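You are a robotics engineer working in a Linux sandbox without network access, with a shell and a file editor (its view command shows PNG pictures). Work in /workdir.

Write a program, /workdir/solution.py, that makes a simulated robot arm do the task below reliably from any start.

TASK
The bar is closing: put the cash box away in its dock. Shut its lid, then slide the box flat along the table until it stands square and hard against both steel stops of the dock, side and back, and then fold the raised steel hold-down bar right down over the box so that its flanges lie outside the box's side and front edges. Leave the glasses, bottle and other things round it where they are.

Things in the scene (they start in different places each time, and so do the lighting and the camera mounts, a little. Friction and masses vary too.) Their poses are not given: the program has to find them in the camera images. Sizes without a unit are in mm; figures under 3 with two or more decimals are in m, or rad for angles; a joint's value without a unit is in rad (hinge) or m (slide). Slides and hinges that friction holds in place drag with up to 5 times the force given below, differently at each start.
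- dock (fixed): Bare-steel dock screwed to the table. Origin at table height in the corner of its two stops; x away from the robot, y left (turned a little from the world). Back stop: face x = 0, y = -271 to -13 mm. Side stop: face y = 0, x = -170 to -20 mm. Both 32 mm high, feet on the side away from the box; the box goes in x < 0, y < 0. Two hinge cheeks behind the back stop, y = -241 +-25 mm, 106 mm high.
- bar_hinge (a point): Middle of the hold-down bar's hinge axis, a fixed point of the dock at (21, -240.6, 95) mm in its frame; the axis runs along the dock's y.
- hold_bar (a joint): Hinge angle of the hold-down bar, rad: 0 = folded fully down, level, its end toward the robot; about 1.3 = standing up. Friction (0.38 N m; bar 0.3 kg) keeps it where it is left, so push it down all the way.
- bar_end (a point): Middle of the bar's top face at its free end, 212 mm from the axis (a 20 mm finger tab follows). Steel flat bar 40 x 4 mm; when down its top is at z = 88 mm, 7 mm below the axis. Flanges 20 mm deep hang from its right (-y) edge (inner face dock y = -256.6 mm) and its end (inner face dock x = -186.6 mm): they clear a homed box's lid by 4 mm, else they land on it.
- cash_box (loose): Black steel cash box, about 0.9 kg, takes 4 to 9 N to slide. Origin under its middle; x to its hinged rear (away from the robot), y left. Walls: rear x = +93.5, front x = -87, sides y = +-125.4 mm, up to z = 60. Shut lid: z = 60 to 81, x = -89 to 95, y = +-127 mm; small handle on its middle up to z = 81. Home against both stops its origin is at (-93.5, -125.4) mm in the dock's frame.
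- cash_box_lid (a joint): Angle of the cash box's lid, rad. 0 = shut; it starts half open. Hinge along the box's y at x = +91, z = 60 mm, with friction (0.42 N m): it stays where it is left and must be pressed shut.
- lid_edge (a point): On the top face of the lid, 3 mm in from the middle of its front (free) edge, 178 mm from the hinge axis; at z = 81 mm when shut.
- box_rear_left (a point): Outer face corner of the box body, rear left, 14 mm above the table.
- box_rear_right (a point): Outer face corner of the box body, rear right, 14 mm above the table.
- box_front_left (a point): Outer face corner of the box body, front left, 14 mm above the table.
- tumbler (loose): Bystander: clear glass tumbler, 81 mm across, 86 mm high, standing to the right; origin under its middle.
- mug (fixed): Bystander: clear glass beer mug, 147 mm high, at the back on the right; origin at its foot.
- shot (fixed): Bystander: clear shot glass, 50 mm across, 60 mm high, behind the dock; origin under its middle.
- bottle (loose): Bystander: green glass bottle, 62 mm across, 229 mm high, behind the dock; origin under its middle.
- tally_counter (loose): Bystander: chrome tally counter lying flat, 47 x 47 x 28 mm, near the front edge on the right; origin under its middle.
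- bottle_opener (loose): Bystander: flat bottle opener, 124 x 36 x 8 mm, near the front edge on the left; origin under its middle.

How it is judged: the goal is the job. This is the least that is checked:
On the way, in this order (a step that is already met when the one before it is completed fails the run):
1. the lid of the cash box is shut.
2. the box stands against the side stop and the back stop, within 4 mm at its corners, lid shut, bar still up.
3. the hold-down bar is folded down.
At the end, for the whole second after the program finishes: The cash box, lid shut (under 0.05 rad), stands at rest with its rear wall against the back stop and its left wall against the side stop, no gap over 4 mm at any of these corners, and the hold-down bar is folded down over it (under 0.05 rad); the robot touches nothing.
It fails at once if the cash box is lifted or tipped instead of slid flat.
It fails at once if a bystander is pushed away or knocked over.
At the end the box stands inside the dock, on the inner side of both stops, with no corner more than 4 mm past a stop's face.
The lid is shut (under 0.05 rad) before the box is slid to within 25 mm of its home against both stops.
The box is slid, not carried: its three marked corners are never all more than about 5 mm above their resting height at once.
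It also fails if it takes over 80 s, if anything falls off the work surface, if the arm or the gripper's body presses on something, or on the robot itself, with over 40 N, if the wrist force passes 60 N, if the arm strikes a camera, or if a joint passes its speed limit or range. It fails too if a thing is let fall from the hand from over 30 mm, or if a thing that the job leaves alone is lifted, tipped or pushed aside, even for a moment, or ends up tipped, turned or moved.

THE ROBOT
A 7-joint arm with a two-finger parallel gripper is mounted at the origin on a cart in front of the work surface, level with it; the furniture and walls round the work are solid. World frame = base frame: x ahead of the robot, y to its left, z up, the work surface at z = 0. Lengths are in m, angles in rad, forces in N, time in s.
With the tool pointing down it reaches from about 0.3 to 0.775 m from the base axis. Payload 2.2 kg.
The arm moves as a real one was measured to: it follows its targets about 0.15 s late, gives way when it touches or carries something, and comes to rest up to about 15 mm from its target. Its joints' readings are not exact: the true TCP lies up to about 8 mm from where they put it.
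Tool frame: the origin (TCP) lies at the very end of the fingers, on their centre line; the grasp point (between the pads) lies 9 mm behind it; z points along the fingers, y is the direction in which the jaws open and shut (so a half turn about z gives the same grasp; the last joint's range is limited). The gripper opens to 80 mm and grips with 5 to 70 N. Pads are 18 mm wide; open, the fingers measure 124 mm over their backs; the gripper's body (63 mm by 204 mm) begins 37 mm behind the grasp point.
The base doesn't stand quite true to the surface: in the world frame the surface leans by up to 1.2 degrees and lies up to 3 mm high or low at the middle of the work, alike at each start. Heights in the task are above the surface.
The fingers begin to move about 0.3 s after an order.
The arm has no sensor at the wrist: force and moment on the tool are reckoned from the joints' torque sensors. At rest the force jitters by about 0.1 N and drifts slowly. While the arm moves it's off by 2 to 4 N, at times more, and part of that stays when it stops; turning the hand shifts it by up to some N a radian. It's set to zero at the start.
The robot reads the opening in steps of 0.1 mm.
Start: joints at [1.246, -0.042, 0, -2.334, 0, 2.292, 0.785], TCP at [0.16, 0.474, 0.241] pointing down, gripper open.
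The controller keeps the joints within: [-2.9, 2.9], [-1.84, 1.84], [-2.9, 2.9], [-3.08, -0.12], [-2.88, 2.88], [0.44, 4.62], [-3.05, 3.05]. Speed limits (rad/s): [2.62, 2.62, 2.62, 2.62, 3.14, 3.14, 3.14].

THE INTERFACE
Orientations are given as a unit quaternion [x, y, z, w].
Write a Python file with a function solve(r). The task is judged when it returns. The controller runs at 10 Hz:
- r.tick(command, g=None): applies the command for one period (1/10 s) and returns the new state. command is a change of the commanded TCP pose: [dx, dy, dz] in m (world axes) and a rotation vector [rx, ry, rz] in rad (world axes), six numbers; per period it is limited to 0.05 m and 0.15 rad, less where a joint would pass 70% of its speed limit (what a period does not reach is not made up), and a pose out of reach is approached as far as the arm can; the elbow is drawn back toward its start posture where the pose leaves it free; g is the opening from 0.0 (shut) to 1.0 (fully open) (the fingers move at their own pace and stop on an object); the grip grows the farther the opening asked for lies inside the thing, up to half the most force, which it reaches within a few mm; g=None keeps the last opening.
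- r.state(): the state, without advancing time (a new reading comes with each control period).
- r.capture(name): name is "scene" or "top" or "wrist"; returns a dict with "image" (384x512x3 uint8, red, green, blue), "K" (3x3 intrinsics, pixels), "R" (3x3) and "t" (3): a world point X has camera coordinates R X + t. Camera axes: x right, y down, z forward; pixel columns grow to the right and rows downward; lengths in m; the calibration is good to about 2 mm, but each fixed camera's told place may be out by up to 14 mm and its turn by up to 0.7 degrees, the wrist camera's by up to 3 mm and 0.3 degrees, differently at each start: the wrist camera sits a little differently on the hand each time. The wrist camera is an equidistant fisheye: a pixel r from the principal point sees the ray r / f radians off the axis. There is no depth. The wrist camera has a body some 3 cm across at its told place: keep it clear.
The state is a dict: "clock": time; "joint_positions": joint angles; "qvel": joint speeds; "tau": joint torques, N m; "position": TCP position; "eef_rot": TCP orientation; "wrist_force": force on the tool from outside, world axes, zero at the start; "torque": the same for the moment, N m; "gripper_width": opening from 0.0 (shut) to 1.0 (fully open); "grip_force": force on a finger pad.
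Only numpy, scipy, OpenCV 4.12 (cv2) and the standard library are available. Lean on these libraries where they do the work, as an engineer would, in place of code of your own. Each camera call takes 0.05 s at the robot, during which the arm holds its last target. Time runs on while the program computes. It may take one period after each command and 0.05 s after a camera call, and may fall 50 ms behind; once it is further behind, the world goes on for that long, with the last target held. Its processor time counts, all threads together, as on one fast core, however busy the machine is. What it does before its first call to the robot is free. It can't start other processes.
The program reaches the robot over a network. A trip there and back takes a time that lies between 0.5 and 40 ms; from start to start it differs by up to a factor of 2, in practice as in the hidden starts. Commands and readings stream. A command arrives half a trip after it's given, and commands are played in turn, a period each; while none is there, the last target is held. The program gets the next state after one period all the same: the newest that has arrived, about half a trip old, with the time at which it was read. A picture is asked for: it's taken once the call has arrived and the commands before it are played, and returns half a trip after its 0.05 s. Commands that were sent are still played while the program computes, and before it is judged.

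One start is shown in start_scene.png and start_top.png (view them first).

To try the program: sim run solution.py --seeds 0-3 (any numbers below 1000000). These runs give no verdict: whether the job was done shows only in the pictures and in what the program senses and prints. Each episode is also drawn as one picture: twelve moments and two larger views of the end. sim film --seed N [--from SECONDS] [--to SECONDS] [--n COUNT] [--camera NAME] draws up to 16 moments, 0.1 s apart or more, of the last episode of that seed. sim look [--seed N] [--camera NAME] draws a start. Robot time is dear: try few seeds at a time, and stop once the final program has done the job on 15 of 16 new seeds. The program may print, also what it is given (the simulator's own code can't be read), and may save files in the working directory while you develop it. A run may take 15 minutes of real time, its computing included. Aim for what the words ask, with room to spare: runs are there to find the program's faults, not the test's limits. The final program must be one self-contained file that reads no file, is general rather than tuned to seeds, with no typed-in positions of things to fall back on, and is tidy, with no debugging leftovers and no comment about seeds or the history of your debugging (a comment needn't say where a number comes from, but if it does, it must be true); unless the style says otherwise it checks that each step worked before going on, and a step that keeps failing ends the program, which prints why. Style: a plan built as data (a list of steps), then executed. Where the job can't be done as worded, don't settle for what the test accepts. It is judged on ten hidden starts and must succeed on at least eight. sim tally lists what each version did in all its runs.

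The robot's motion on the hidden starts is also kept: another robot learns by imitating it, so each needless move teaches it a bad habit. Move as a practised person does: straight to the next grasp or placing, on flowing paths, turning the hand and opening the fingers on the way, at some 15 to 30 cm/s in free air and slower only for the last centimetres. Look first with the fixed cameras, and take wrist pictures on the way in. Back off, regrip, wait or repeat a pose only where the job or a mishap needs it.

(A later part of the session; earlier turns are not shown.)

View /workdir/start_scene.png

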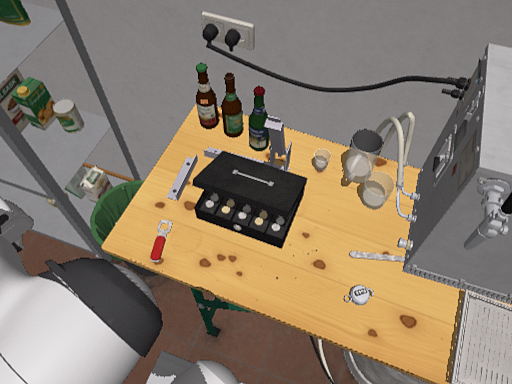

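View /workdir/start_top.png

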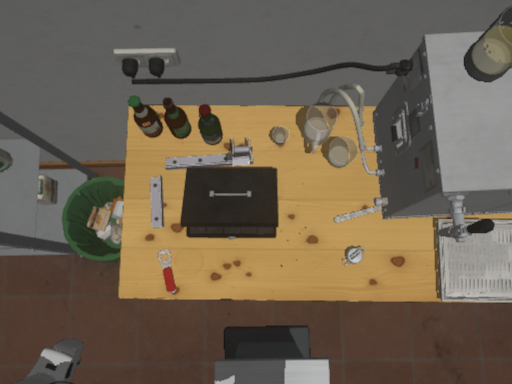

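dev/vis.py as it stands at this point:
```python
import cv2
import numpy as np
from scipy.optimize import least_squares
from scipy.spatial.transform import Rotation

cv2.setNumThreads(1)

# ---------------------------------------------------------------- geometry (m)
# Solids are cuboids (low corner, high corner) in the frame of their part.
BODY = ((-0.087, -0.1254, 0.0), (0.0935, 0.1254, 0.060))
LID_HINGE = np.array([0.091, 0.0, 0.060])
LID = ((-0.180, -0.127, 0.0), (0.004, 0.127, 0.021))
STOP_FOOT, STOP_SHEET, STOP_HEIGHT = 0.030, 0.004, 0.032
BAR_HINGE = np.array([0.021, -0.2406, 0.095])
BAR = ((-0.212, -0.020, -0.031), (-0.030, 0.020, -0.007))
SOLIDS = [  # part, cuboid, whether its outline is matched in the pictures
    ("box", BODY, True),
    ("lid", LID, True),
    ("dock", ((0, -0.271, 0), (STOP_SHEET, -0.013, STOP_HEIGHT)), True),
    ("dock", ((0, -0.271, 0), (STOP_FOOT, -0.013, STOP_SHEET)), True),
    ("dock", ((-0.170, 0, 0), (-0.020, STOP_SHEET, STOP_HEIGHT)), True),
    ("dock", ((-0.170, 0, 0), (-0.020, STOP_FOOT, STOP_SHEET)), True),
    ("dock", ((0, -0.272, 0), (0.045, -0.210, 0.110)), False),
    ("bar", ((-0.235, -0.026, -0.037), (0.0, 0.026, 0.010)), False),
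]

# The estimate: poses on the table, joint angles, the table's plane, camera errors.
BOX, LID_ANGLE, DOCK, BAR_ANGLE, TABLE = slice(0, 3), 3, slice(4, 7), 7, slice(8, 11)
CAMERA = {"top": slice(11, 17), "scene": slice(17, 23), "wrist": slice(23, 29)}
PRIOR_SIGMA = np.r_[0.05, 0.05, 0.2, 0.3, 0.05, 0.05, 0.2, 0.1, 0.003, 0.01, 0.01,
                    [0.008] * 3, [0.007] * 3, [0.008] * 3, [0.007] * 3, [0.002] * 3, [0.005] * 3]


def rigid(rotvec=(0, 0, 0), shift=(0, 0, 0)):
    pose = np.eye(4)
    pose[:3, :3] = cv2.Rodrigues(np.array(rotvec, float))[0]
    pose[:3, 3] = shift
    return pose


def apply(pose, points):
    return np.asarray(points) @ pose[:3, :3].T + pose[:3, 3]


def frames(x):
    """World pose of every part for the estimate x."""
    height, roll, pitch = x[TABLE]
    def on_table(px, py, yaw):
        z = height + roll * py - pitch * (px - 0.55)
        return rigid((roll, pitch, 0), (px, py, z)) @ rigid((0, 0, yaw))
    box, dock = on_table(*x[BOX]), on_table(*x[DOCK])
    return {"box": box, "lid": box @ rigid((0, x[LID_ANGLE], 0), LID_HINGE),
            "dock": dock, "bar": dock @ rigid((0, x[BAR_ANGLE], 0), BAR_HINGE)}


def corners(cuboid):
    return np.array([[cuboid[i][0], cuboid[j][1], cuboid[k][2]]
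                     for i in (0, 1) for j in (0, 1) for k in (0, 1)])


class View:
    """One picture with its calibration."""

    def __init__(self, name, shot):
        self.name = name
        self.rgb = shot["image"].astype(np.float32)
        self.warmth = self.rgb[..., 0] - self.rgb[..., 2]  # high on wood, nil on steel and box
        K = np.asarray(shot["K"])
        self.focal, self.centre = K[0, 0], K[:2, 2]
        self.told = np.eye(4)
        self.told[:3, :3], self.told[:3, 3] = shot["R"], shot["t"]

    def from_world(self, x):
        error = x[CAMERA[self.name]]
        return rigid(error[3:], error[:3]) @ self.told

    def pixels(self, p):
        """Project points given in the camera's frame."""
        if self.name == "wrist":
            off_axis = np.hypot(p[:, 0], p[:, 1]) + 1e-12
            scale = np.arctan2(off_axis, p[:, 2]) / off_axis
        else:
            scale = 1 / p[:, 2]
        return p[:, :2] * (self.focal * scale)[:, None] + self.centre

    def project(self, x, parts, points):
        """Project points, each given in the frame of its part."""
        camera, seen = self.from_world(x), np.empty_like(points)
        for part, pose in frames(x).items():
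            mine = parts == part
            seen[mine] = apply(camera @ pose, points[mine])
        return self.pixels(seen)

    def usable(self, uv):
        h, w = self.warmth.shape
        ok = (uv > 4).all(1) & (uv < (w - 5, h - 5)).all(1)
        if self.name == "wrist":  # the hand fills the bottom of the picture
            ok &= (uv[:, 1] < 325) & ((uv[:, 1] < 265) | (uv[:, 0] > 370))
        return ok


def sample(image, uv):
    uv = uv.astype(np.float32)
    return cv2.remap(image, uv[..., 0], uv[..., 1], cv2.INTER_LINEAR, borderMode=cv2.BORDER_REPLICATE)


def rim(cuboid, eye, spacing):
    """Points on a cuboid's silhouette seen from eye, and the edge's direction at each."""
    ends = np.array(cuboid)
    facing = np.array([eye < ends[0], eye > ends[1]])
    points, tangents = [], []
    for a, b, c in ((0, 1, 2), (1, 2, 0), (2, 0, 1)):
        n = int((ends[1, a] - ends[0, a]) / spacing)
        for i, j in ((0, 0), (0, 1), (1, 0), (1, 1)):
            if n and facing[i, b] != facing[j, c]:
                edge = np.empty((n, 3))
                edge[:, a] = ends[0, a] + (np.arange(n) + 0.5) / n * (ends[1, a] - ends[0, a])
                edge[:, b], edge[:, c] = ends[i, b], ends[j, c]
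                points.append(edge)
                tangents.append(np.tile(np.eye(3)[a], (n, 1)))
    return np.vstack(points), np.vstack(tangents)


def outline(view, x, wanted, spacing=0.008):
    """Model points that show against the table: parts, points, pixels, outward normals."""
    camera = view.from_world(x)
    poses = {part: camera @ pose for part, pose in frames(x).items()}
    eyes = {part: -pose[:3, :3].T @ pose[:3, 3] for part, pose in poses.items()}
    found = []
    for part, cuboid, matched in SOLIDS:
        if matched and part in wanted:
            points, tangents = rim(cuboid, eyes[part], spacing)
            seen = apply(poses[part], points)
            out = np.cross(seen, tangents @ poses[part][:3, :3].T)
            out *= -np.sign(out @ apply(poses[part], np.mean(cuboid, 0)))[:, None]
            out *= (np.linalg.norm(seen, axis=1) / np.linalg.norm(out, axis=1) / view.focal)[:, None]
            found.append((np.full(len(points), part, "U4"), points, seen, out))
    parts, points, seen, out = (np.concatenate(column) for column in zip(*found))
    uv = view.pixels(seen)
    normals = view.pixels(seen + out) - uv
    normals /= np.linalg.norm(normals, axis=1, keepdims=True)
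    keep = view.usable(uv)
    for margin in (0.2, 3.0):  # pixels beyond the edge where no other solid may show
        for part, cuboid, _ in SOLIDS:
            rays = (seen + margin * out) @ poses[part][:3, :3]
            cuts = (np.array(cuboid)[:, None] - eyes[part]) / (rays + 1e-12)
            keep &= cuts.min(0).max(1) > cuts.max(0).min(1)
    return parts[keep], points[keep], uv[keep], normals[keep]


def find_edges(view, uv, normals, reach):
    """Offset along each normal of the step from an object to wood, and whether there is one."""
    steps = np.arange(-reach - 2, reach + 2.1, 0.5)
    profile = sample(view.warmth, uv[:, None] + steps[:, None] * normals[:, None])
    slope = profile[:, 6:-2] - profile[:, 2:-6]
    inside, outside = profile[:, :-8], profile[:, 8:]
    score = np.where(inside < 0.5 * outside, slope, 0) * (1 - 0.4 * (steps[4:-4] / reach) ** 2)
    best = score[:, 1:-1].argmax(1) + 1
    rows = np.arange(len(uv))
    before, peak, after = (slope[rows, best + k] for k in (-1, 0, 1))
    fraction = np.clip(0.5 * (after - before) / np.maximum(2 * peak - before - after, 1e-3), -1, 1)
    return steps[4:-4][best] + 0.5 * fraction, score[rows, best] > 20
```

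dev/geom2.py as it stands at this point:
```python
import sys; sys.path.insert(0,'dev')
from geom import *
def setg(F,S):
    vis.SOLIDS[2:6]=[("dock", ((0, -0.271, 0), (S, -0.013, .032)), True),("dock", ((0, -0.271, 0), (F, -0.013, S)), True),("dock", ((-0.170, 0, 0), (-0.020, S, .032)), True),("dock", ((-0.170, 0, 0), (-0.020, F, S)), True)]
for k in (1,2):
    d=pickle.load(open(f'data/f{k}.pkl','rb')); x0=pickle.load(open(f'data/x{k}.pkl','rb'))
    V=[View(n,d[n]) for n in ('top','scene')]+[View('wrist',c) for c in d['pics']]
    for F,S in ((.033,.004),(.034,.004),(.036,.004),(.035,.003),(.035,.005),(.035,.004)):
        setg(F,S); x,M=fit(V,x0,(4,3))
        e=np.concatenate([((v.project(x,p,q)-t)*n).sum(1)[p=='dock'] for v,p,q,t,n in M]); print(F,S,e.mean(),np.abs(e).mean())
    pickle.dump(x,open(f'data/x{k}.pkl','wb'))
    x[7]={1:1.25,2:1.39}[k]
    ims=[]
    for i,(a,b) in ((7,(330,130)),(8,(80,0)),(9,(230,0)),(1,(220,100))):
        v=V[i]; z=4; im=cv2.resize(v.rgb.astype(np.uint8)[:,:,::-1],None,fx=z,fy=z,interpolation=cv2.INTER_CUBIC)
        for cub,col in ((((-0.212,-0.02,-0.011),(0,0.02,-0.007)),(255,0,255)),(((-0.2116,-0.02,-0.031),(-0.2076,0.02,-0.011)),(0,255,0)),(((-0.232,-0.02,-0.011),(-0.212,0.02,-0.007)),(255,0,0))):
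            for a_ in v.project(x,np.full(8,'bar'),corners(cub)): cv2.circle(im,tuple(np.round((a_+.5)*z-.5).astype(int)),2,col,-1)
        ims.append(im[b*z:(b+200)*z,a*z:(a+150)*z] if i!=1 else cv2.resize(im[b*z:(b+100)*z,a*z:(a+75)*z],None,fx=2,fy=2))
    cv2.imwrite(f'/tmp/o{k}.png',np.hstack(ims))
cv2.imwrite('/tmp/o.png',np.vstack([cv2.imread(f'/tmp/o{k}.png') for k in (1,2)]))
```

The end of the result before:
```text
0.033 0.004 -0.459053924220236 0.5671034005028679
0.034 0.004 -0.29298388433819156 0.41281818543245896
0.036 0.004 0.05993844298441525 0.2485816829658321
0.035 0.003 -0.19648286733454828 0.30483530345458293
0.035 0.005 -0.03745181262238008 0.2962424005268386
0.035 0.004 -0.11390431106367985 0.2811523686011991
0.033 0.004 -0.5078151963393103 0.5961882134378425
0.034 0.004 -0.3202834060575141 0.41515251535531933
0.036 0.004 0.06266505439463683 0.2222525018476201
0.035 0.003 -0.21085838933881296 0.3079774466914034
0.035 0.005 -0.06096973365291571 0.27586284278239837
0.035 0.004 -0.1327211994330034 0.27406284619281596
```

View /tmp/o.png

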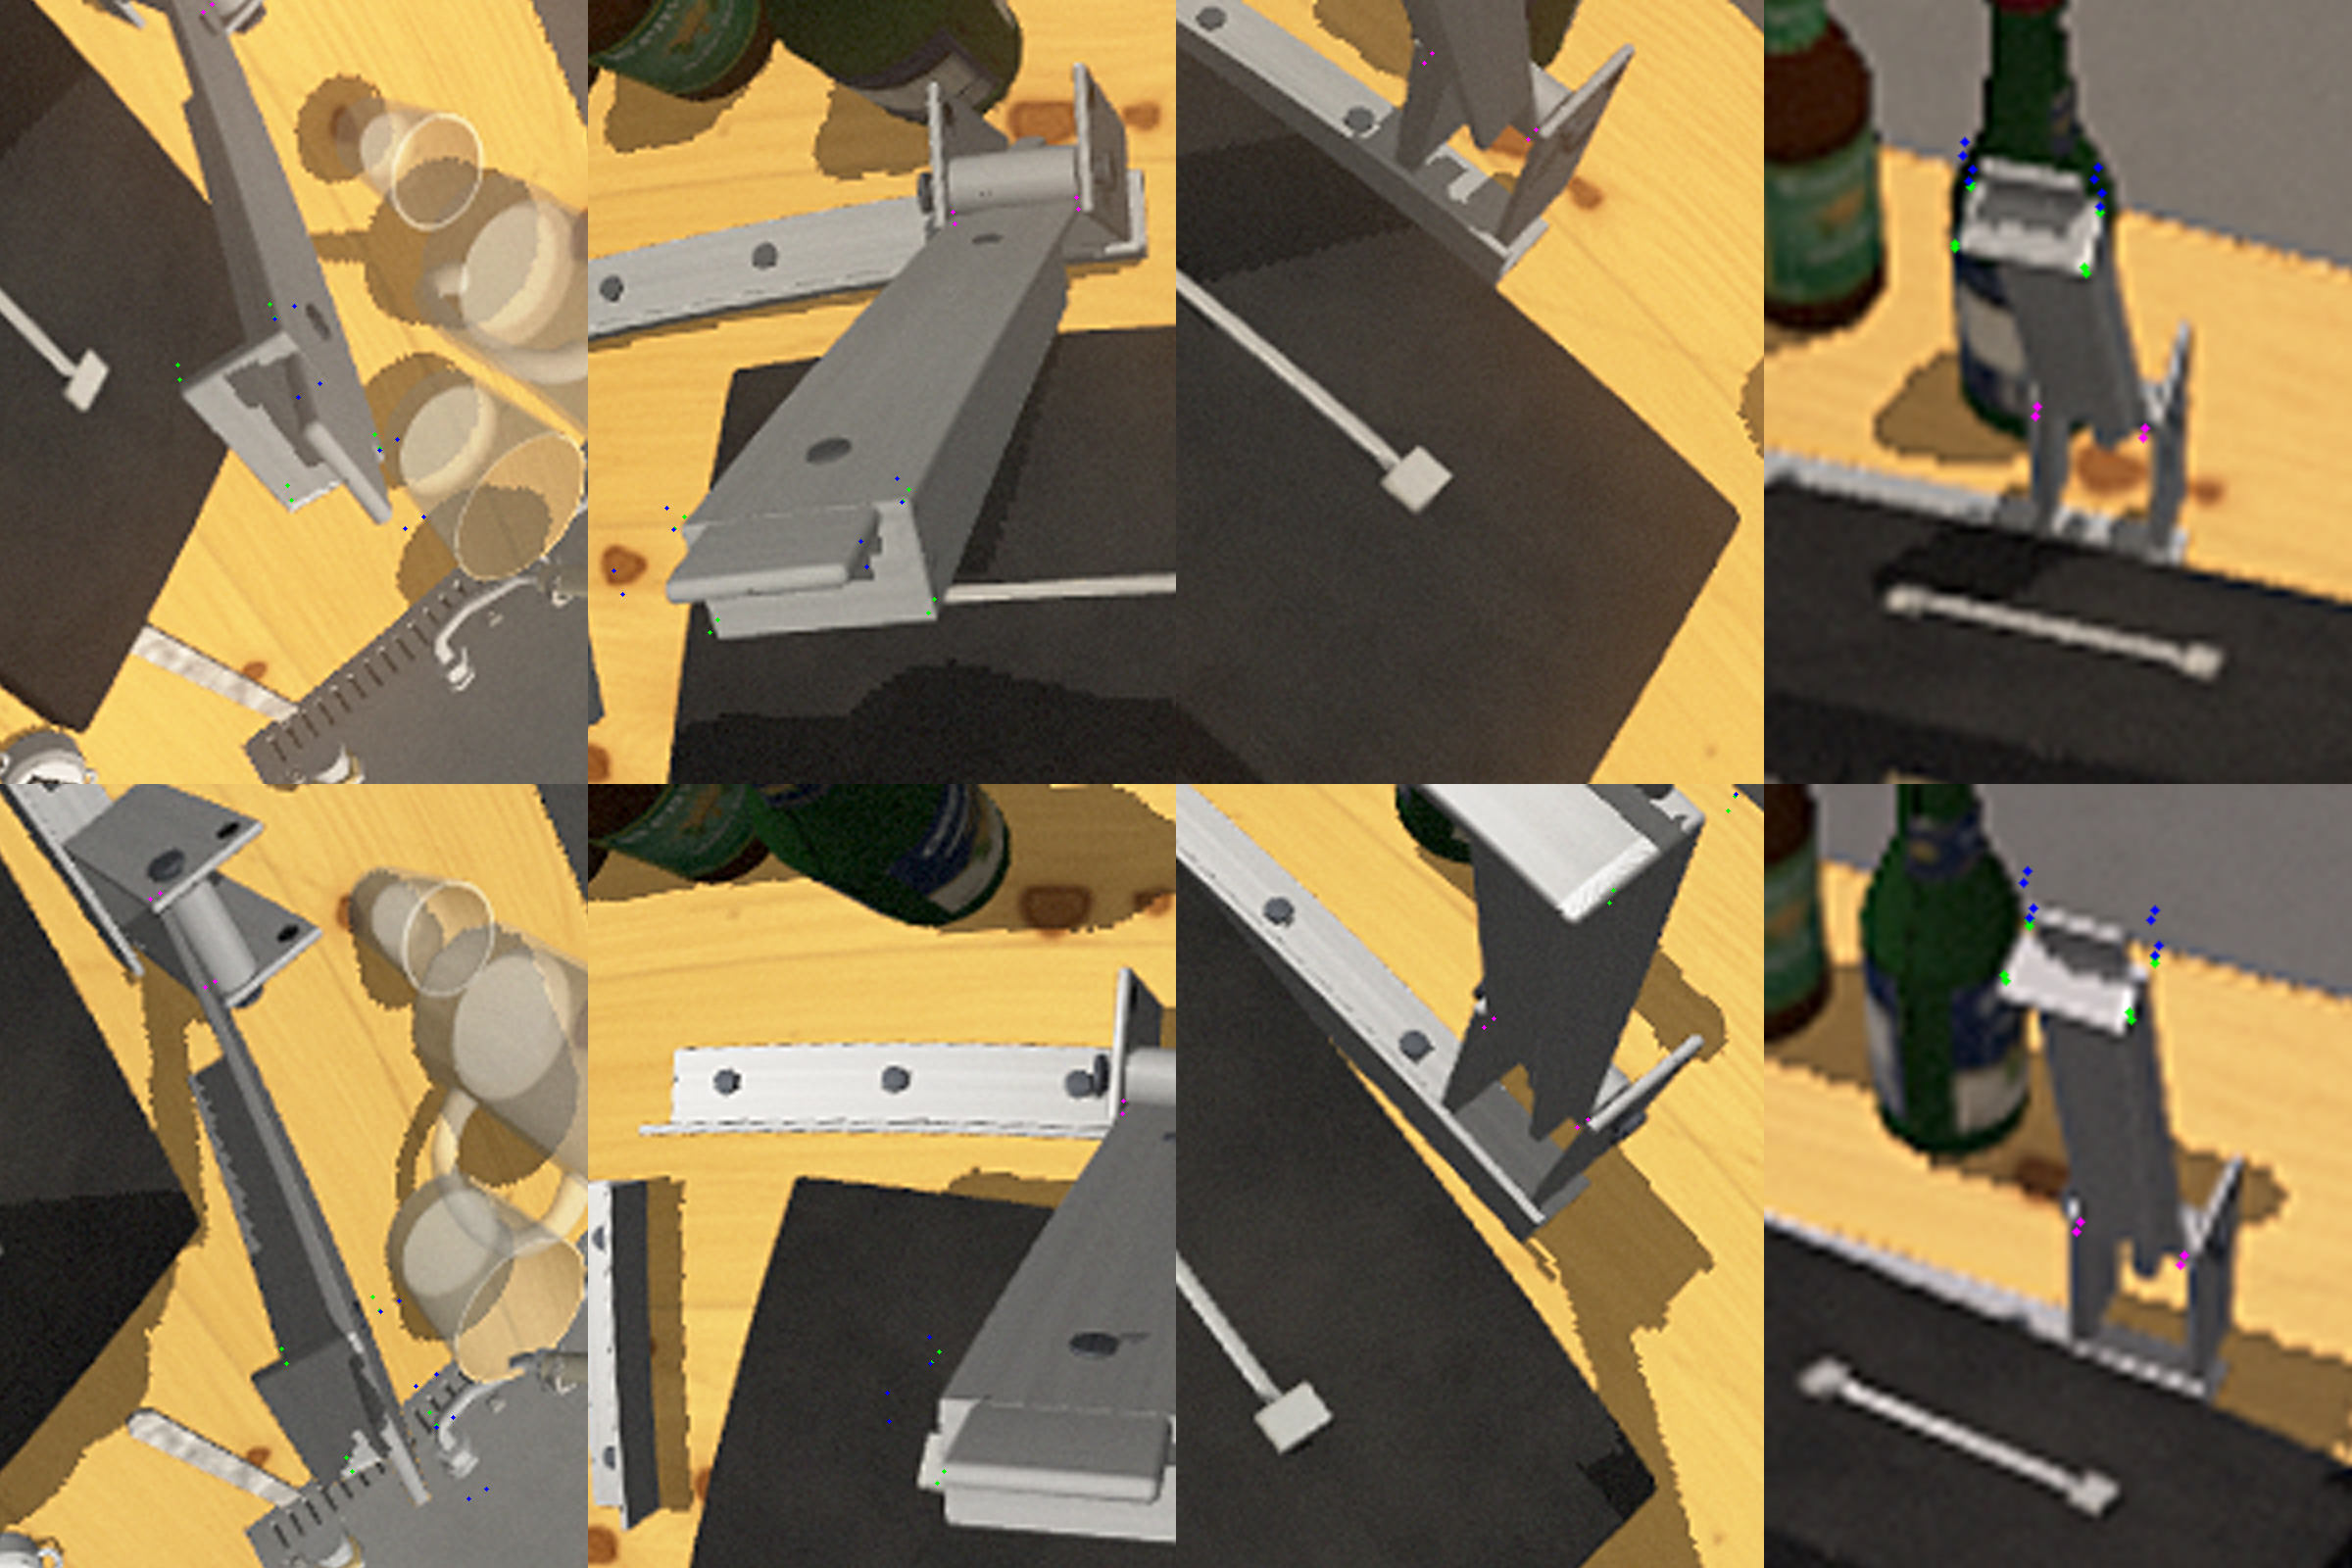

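```bash
cd /workdir; cat > dev/part1.py <<'E'
"""Put the cash box away: shut its lid, slide it into its dock, fold the bar down over it.

The box and the dock are found by matching their outlines in the pictures. The job itself is
PLAN, a list of steps, each with its moves and a check.
"""
from dataclasses import dataclass
from typing import Callable

import cv2
import numpy as np
from scipy.interpolate import BPoly
from scipy.optimize import least_squares
from scipy.spatial.transform import Rotation

cv2.setNumThreads(1)


class Failure(Exception):
    """The job cannot go on; the message says why."""


# ---------------------------------------------------------------------------- the model (m, rad)
# Solids are cuboids (low corner, high corner) in the frame of their part. The frames of the lid
# and the bar lie on their hinges; both reach out along -x.
BODY = ((-0.087, -0.1254, 0.0), (0.0935, 0.1254, 0.060))
BOX_HOME = np.array([-0.0935, -0.1254, 0.0])
LID_HINGE, LID_TOP = np.array([0.091, 0.0, 0.060]), 0.021
BAR_HINGE, BAR_TOP = np.array([0.021, -0.2406, 0.095]), -0.007
BAR_LIP = np.linspace((-0.212, -0.016, -0.031), (-0.212, 0.016, -0.031), 9)  # end flange's edge
SOLIDS = [  # part, cuboid, whether its outline is matched (the others only hide things)
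    ("box", BODY, True),
    ("lid", ((-0.180, -0.127, 0.0), (0.004, 0.127, LID_TOP)), True),
    ("dock", ((0.0, -0.271, 0.0), (0.004, -0.013, 0.032)), True),  # back stop
    ("dock", ((0.0, -0.271, 0.0), (0.036, -0.013, 0.004)), True),  # its foot
    ("dock", ((-0.170, 0.0, 0.0), (-0.020, 0.004, 0.032)), True),  # side stop
    ("dock", ((-0.170, 0.0, 0.0), (-0.020, 0.036, 0.004)), True),  # its foot
    ("dock", ((0.0, -0.272, 0.0), (0.060, -0.210, 0.110)), False),  # hinge cheeks
    ("bar", ((-0.235, -0.026, -0.037), (0.0, 0.026, 0.010)), False),
]

# An estimate is one vector: box and dock on the table (x, y, yaw), the two hinge angles, the
# table's plane (height, roll, pitch) and the error in each camera's told pose (shift, turn).
BOX, LID, DOCK, BAR, TABLE = slice(0, 3), 3, slice(4, 7), 7, slice(8, 11)
CAMERA = {"top": slice(11, 17), "scene": slice(17, 23), "wrist": slice(23, 29)}
SIGMA = np.r_[0.05, 0.05, 0.2, 0.3, 0.05, 0.05, 0.2, 0.1, 0.005, 0.01, 0.01,
              np.repeat([0.008, 0.007, 0.008, 0.007, 0.002, 0.006], 3)]
WORK_MIDDLE = 0.55  # x at which the table's height is stated
EDGE_NOISE = 1.5  # pixels; generous, since neighbouring edge points err alike


def rigid(rotvec=(0, 0, 0), shift=(0, 0, 0)):
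    pose = np.eye(4)
    pose[:3, :3] = cv2.Rodrigues(np.array(rotvec, float))[0]
    pose[:3, 3] = shift
    return pose


def apply(pose, points):
    return np.asarray(points) @ pose[:3, :3].T + pose[:3, 3]


def changed(x, index, value):
    x = x.copy()
    x[index] = value
    return x


def frames(x):
    """World pose of every part for the estimate x."""
    height, roll, pitch = x[TABLE]

    def on_table(px, py, yaw):
        z = height + roll * py - pitch * (px - WORK_MIDDLE)
        return rigid((roll, pitch, 0), (px, py, z)) @ rigid((0, 0, yaw))

    box, dock = on_table(*x[BOX]), on_table(*x[DOCK])
    return {"box": box, "lid": box @ rigid((0, x[LID], 0), LID_HINGE),
            "dock": dock, "bar": dock @ rigid((0, x[BAR], 0), BAR_HINGE)}


def corners(cuboid):
    return np.stack(np.meshgrid(*np.transpose(cuboid)), -1).reshape(-1, 3)


# ---------------------------------------------------------------------------- seeing
class View:
    """One picture with its calibration."""

    def __init__(self, name, shot):
        self.name = name
        self.rgb = shot["image"].astype(np.float32)
        self.red = self.rgb[..., 0].copy()  # low on the box alone
        self.warmth = self.red - self.rgb[..., 2]  # high on wood alone, lit or shaded
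        K = np.asarray(shot["K"])
        self.focal, self.centre = K[0, 0], K[:2, 2]
        self.told = np.eye(4)
        self.told[:3, :3], self.told[:3, 3] = shot["R"], shot["t"]

    def part_poses(self, x):
        """Pose of every part in the camera's frame."""
        error = x[CAMERA[self.name]]
        camera = rigid(error[3:], error[:3]) @ self.told
        return {part: camera @ pose for part, pose in frames(x).items()}

    def pixels(self, p):
        """Project points given in the camera's frame."""
        if self.name == "wrist":
            off_axis = np.hypot(p[:, 0], p[:, 1]) + 1e-12
            scale = np.arctan2(off_axis, p[:, 2]) / off_axis
        else:
            scale = 1 / p[:, 2]
        return p[:, :2] * (self.focal * scale)[:, None] + self.centre

    def table_point(self, uv):
        """World x, y of the table under a fixed camera's pixel."""
        pose = np.linalg.inv(self.told)
        ray = pose[:3, :3] @ np.r_[(uv - self.centre) / self.focal, 1]
        return (pose[:3, 3] - ray * pose[2, 3] / ray[2])[:2]

    def usable(self, uv):
        ok = (uv > 4).all(1) & (uv < np.array(self.red.shape[::-1]) - 5).all(1)
        if self.name == "wrist":  # the hand fills the bottom of the picture
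            ok &= (uv[:, 1] < 325) & ((uv[:, 1] < 265) | (uv[:, 0] > 370))
        return ok


def sample(image, uv):
    uv = uv.astype(np.float32)
    return cv2.remap(image, uv[..., 0], uv[..., 1], cv2.INTER_LINEAR,
                     borderMode=cv2.BORDER_REPLICATE)


def rim(cuboid, eye, spacing=0.008):
    """Points on a cuboid's silhouette as seen from eye, and the edge's direction at each."""
    ends = np.array(cuboid)
    facing = np.array([eye < ends[0], eye > ends[1]])
    points, tangents = [], []
    for a, b, c in ((0, 1, 2), (1, 2, 0), (2, 0, 1)):
        n = int((ends[1, a] - ends[0, a]) / spacing)
        for i, j in ((0, 0), (0, 1), (1, 0), (1, 1)):
            if facing[i, b] != facing[j, c]:
                edge = np.empty((n, 3))
                edge[:, a] = np.linspace(*ends[:, a], 2 * n + 1)[1::2]
                edge[:, b], edge[:, c] = ends[i, b], ends[j, c]
                points.append(edge)
                tangents.append(np.tile(np.eye(3)[a], (n, 1)))
    return np.vstack(points), np.vstack(tangents)


def find_edges(image, uv, normals, reach):
    """Where the image steps up from low to high along each normal, and whether it does."""
    steps = np.arange(-reach - 2, reach + 2.1, 0.5)
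    profile = sample(image, uv[:, None] + steps[:, None] * normals[:, None])
    steps, slope = steps[4:-4], profile[:, 6:-2] - profile[:, 2:-6]
    score = slope * (profile[:, :-8] < 0.5 * profile[:, 8:]) * (1 - 0.4 * (steps / reach) ** 2)
    rows, best = np.arange(len(uv)), score[:, 1:-1].argmax(1) + 1
    before, peak, after = (slope[rows, best + k] for k in (-1, 0, 1))
    fraction = np.clip(0.5 * (after - before) / np.maximum(2 * peak - before - after, 1e-3), -1, 1)
    return uv + (steps[best] + 0.5 * fraction)[:, None] * normals, score[rows, best] > 20


def match_outline(view, x, reach):
    """Pair the model's visible outline with edges within reach pixels.

    Returns (part, model points, edge pixels, outward normals) for each solid.
    """
    poses = view.part_poses(x)
    eyes = {part: -pose[:3, :3].T @ pose[:3, 3] for part, pose in poses.items()}
    matches = []
    for part, cuboid, matched in SOLIDS:
        if not matched:
            continue
        points, tangents = rim(cuboid, eyes[part])
        seen = apply(poses[part], points)
        out = np.cross(seen, tangents @ poses[part][:3, :3].T)  # scaled below to a pixel outward
        out *= (-np.sign(out @ apply(poses[part], np.mean(cuboid, 0))) / view.focal
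                * np.linalg.norm(seen, axis=1) / np.linalg.norm(out, axis=1))[:, None]
        uv = view.pixels(seen)
        normals = view.pixels(seen + out) - uv
        normals /= np.linalg.norm(normals, axis=1, keepdims=True)
        keep = view.usable(uv)
        beyond = np.array([seen + 0.2 * out, seen + 3 * out])
        for other, block, _ in SOLIDS:
            if part == "lid" and other == "dock" and block[1][2] < 0.01:
                continue  # the black lid shows well against a stop's foot
            cuts = (np.array(block) - eyes[other])[:, None, None] / (beyond @ poses[other][:3, :3])
            keep &= (cuts.min(0).max(-1) > cuts.max(0).min(-1)).all(0)
        if keep.any():
            image = view.warmth if part == "dock" else view.red
            edges, found = find_edges(image, uv[keep], normals[keep], reach)
            matches.append((part, points[keep][found], edges[found], normals[keep][found]))
    return matches


def misfit(view, x, matches):
    """Distance in pixels of each matched edge from the model's outline."""
    poses = view.part_poses(x)
    seen = np.vstack([apply(poses[part], points) for part, points, _, _ in matches])
    edges, normals = (np.vstack([match[k] for match in matches]) for k in (2, 3))
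    return ((view.pixels(seen) - edges) * normals).sum(1)


def search(view, likeness, guesses, parts, limit=None):
    """Slide each guess's silhouette over a picture; return the best guess and its pixel shift."""
    best = (-np.inf, None, None)
    for x in guesses:
        poses = view.part_poses(x)
        hulls = [cv2.convexHull(np.int32(view.pixels(apply(poses[part], corners(cuboid))).round()))
                 for part, cuboid, matched in SOLIDS if matched and part in parts]
        origin = np.vstack(hulls).min(0)[0] - 6
        shape = np.zeros((np.vstack(hulls).max(0)[0] + 7 - origin)[::-1], np.float32)
        for hull in hulls:
            cv2.fillConvexPoly(shape, np.int32(hull - origin), 1.0)
        ring = cv2.dilate(shape, np.ones((11, 11))) - shape
        left, top = np.maximum(origin - limit, 0) if limit else (0, 0)
        right, bottom = origin + shape.shape[::-1] + limit if limit else (None, None)
        scores = cv2.matchTemplate(likeness[top:bottom, left:right],
                                   shape / shape.sum() - ring / ring.sum(), cv2.TM_CCORR)
        _, score, _, place = cv2.minMaxLoc(scores)
        if score > best[0]:
            best = (score, x, np.add(place, (left, top)) - origin)
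    if best[0] < 0.35:
        raise Failure(f"the {parts[0]} is not to be found in the {view.name} picture")
    return best[1:]


def materials(view):
    """The table's middle pixel, and maps of what on the table is black and what is steel."""
    wood_warmth = np.percentile(view.warmth, 95)
    wood = np.uint8(view.warmth > 0.7 * wood_warmth)
    _, labels, stats, middles = cv2.connectedComponentsWithStats(wood)
    largest = 1 + stats[1:, cv2.CC_STAT_AREA].argmax()
    table = np.zeros_like(view.red)
    cv2.fillConvexPoly(table, cv2.convexHull(cv2.findNonZero(np.uint8(labels == largest))), 1.0)
    grey = view.warmth < 0.3 * wood_warmth
    black = grey & (view.red < 0.4 * np.median(view.red[labels == largest]))
    return middles[largest], table * black, table * (grey & ~black)


def bar_angle(views, x):
    """The raised bar's angle at which its end flange has the sharpest edge in the pictures."""
    angles = np.arange(1.0, 1.6, 0.005)
    contrast = np.zeros(len(angles))
    for view in views:
        uv = np.array([view.pixels(apply(view.part_poses(changed(x, BAR, angle))["bar"], BAR_LIP))
                       for angle in angles])
        blue = sample(view.rgb, uv)[..., 2].mean(1)  # steel is bluer than wood, shade or box
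        contrast[4:-4] += blue[8:] - blue[:-8]
    return angles[contrast.argmax()]


class Scene:
    """The estimate x of where things are, with its covariance."""

    def __init__(self, top, oblique):
        x = np.zeros(len(SIGMA))
        x[LID], x[BAR] = 0.6, 1.3
        middle, black, steel = materials(top)
        for place, parts, likeness in ((BOX, ("box", "lid"), black), (DOCK, ("dock",), steel)):
            pixel, x[place] = middle, (*top.table_point(middle), 0)
            for yaws, limit in ((np.arange(-0.3, 0.31, 0.1), None), (np.arange(-2, 3) * 0.03, 15)):
                guesses = [changed(x, place, x[place] + (0, 0, yaw)) for yaw in yaws]
                x, shift = search(top, likeness, guesses, parts, limit)
                pixel = pixel + shift
                x[place][:2] = top.table_point(pixel)
        guesses = [changed(x, LID, angle) for angle in np.arange(0.2, 1.25, 0.1)]
        x, shift = search(oblique, materials(oblique)[1], guesses, ("box", "lid"), 25)
        self.x, self.covariance = x, np.diag(SIGMA ** 2)
        aligned = changed(x, CAMERA["scene"], np.r_[0, 0, 0, -shift[1], shift[0], 0] / oblique.focal)
        finish(self.update([top, oblique], (6, 4, 2), aligned))
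        self.x[BAR] = bar_angle([top, oblique], self.x)

    def loosen(self, index, sigma):
        """Allow for things having moved by about sigma."""
        self.covariance += np.diag(changed(np.zeros(len(SIGMA)), index, np.square(sigma)))

    def update(self, views, reaches, start=None):
        """Fold pictures into the estimate. A generator, so that the arm can move between rounds.

        Its value is the number of outline points that the result fits to within a pixel.
        """
        root = np.linalg.cholesky(self.covariance)  # x = self.x + root @ z, z of unit variance
        z = np.zeros(len(SIGMA)) if start is None else np.linalg.solve(root, start - self.x)
        for reach in reaches:
            x = self.x + root @ z
            matches = [match_outline(view, x, reach) for view in views]
            if not all(matches):
                return 0

            def misfits(x):
                return np.concatenate([misfit(v, x, m) for v, m in zip(views, matches)])

            # One linearisation a round keeps each round well inside a control period.
            errors = misfits(x) / EDGE_NOISE
            slopes = np.transpose([(misfits(x + 1e-3 * column) / EDGE_NOISE - errors) / 1e-3
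                                   for column in root.T])
            scale = 0.25 * reach / EDGE_NOISE
            jacobian = np.vstack([slopes, scale / 10 * np.eye(len(z))])
            offset = np.r_[errors - slopes @ z, np.zeros(len(z))]
            z = least_squares(lambda z: jacobian @ z + offset, z, lambda z: jacobian.copy(),
                              loss="soft_l1", f_scale=scale, max_nfev=12).x
            yield
        good = np.abs(misfits(self.x + root @ z)) < 1
        self.x = self.x + root @ z
        self.covariance = root @ np.linalg.inv(slopes[good].T @ slopes[good] + np.eye(len(z))) @ root.T
        return good.sum()


def finish(generator):
    """Run a generator to its end and return its value."""
    while True:
        try:
            next(generator)
        except StopIteration as end:
            return end.value
E
python3 - <<'E'
import re
s=open('/workdir/dev/part1.py').read()
a=s.index("            scale = 0.25 * reach"); b=s.index("            yield\n")
s=s[:a]+'''            tolerance = 0.2 * reach / EDGE_NOISE
            z_now = z
            for _ in range(10):  # reweighted least squares with Cauchy weights
                weights = 1 / (1 + ((errors + slopes @ (z - z_now)) / tolerance) ** 2)
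                information = slopes.T * weights @ slopes + np.eye(len(z))
                z = np.linalg.solve(information, slopes.T * weights @ (slopes @ z_now - errors))
'''+s[b:]
a=s.index("        good = np.abs("); b=s.index("\n\ndef finish")
s=s[:a]+'''        self.x = self.x + root @ z
        self.covariance = root @ np.linalg.inv(information) @ root.T
        return (np.abs(misfits(self.x)) < 1).sum()
'''+s[b:]
s=s.replace("from scipy.optimize import least_squares\n","")
open('/workdir/dev/part1.py','w').write(s)
E
cat > dev/t1.py <<'E'
import sys,time,pickle; sys.path.insert(0,'dev')
from part1 import *
np.set_printoptions(precision=3,suppress=True,linewidth=200)
def draw(v,x,z=3,crop=None):
    im=cv2.resize(v.rgb.astype(np.uint8)[:,:,::-1],None,fx=z,fy=z,interpolation=cv2.INTER_CUBIC)
    P=v.part_poses(x)
    for p,q,e,n in match_outline(v,x,2)+[('bar',BAR_LIP,0,0)]:
        for a in v.pixels(apply(P[p],q)): cv2.circle(im,tuple(np.round((a+.5)*z-.5).astype(int)),1,(255,0,255) if p!='bar' else (0,0,255),-1)
    if crop: im=im[crop[0]*z:crop[1]*z,crop[2]*z:crop[3]*z]
    return im
def rel(x):
    F=frames(x); T=np.linalg.inv(F['dock'])@F['box']; return np.r_[T[:2,3]-BOX_HOME[:2],x[2]-x[6]]
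if __name__=='__main__':
  ims=[]
  for k in range(8):
    d=pickle.load(open(f'data/s{k}.pkl','rb')); t=time.process_time()
    V=[View(n,d[n]) for n in ('top','scene')]; S=Scene(*V)
    print(k,round(time.process_time()-t,3),S.x[:11],rel(S.x))
    ims.append(np.vstack([draw(V[0],S.x,3,(120,260,140,310)),draw(V[1],S.x,3,(90,250,150,320))]))
    if k in (1,2):
        f=pickle.load(open(f'data/f{k}.pkl','rb'))
        for i in (1,3,5):
            t=time.process_time(); n=finish(S.update([View('wrist',f['pics'][i])],(24,12,5,2) if i==1 else (6,2)))
            print('  ',n,round(time.process_time()-t,3),S.x[:11],np.sqrt(np.diag(S.covariance))[:11]*1e3)
  cv2.imwrite('/tmp/o.png',np.vstack([np.hstack(ims[:4]),np.hstack(ims[4:])]))
E
OMP_NUM_THREADS=1 python3 dev/t1.py
```

View /tmp/o.png

```text
0 0.19 [ 0.555  0.102 -0.041  0.626  0.698  0.291 -0.089  1.415 -0.001 -0.005  0.003] [-0.032 -0.076  0.049]
1 0.175 [ 0.58   0.09   0.054  0.615  0.694  0.354  0.072  1.245 -0.006 -0.002  0.003] [-0.039 -0.13  -0.018]
   189 0.042 [ 0.581  0.082  0.057  0.619  0.695  0.347  0.076  1.245 -0.001 -0.003  0.001] [  2.856   2.798   5.332   7.426   2.821   2.894   5.441 100.      2.502   4.745   6.482]
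   163 0.024 [ 0.577  0.08   0.05   0.622  0.693  0.344  0.068  1.245 -0.002 -0.004 -0.   ] [  2.469   2.289   3.577   6.049   2.645   2.536   4.14  100.      2.092   3.481   5.803]
   222 0.022 [ 0.574  0.079  0.05   0.623  0.691  0.343  0.067  1.245 -0.002 -0.006  0.002] [  1.733   1.655   3.204   5.732   2.109   1.951   3.153 100.      2.012   3.046   5.102]
2 0.17 [ 0.55   0.092 -0.156  0.536  0.694  0.305 -0.067  1.355 -0.003 -0.001  0.002] [-0.037 -0.096 -0.089]
   179 0.041 [ 0.55   0.08  -0.154  0.534  0.695  0.293 -0.064  1.355 -0.    -0.003  0.001] [  2.869   2.761   5.17    7.755   2.908   2.899   5.598 100.      2.496   4.935   6.504]
   181 0.019 [ 0.547  0.08  -0.16   0.535  0.693  0.292 -0.07   1.355 -0.002 -0.003  0.001] [  2.44    2.173   3.438   6.442   2.655   2.437   4.222 100.      2.017   3.572   5.991]
   235 0.022 [ 0.545  0.081 -0.16   0.536  0.691  0.293 -0.071  1.355 -0.002 -0.002 -0.001] [  1.64    1.655   3.164   6.167   1.982   1.931   3.068 100.      1.975   3.264   4.92 ]
3 0.184 [ 0.553  0.032 -0.052  0.673  0.686  0.287  0.016  1.255 -0.002 -0.007  0.004] [-0.044 -0.128 -0.068]
4 0.201 [ 0.547  0.063 -0.135  0.719  0.694  0.313 -0.072  1.345 -0.005 -0.007  0.005] [-0.035 -0.134 -0.063]
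5 0.194 [ 0.556  0.079 -0.127  0.465  0.703  0.332 -0.036  1.42  -0.005 -0.007  0.004] [-0.044 -0.133 -0.09 ]
6 0.202 [ 0.569  0.072 -0.047  0.659  0.696  0.302 -0.013  1.26  -0.001 -0.005  0.003] [-0.031 -0.106 -0.034]
7 0.152 [ 0.551  0.145  0.021  0.696  0.695  0.344 -0.042  1.315 -0.005 -0.004  0.004] [-0.042 -0.08   0.062]
```

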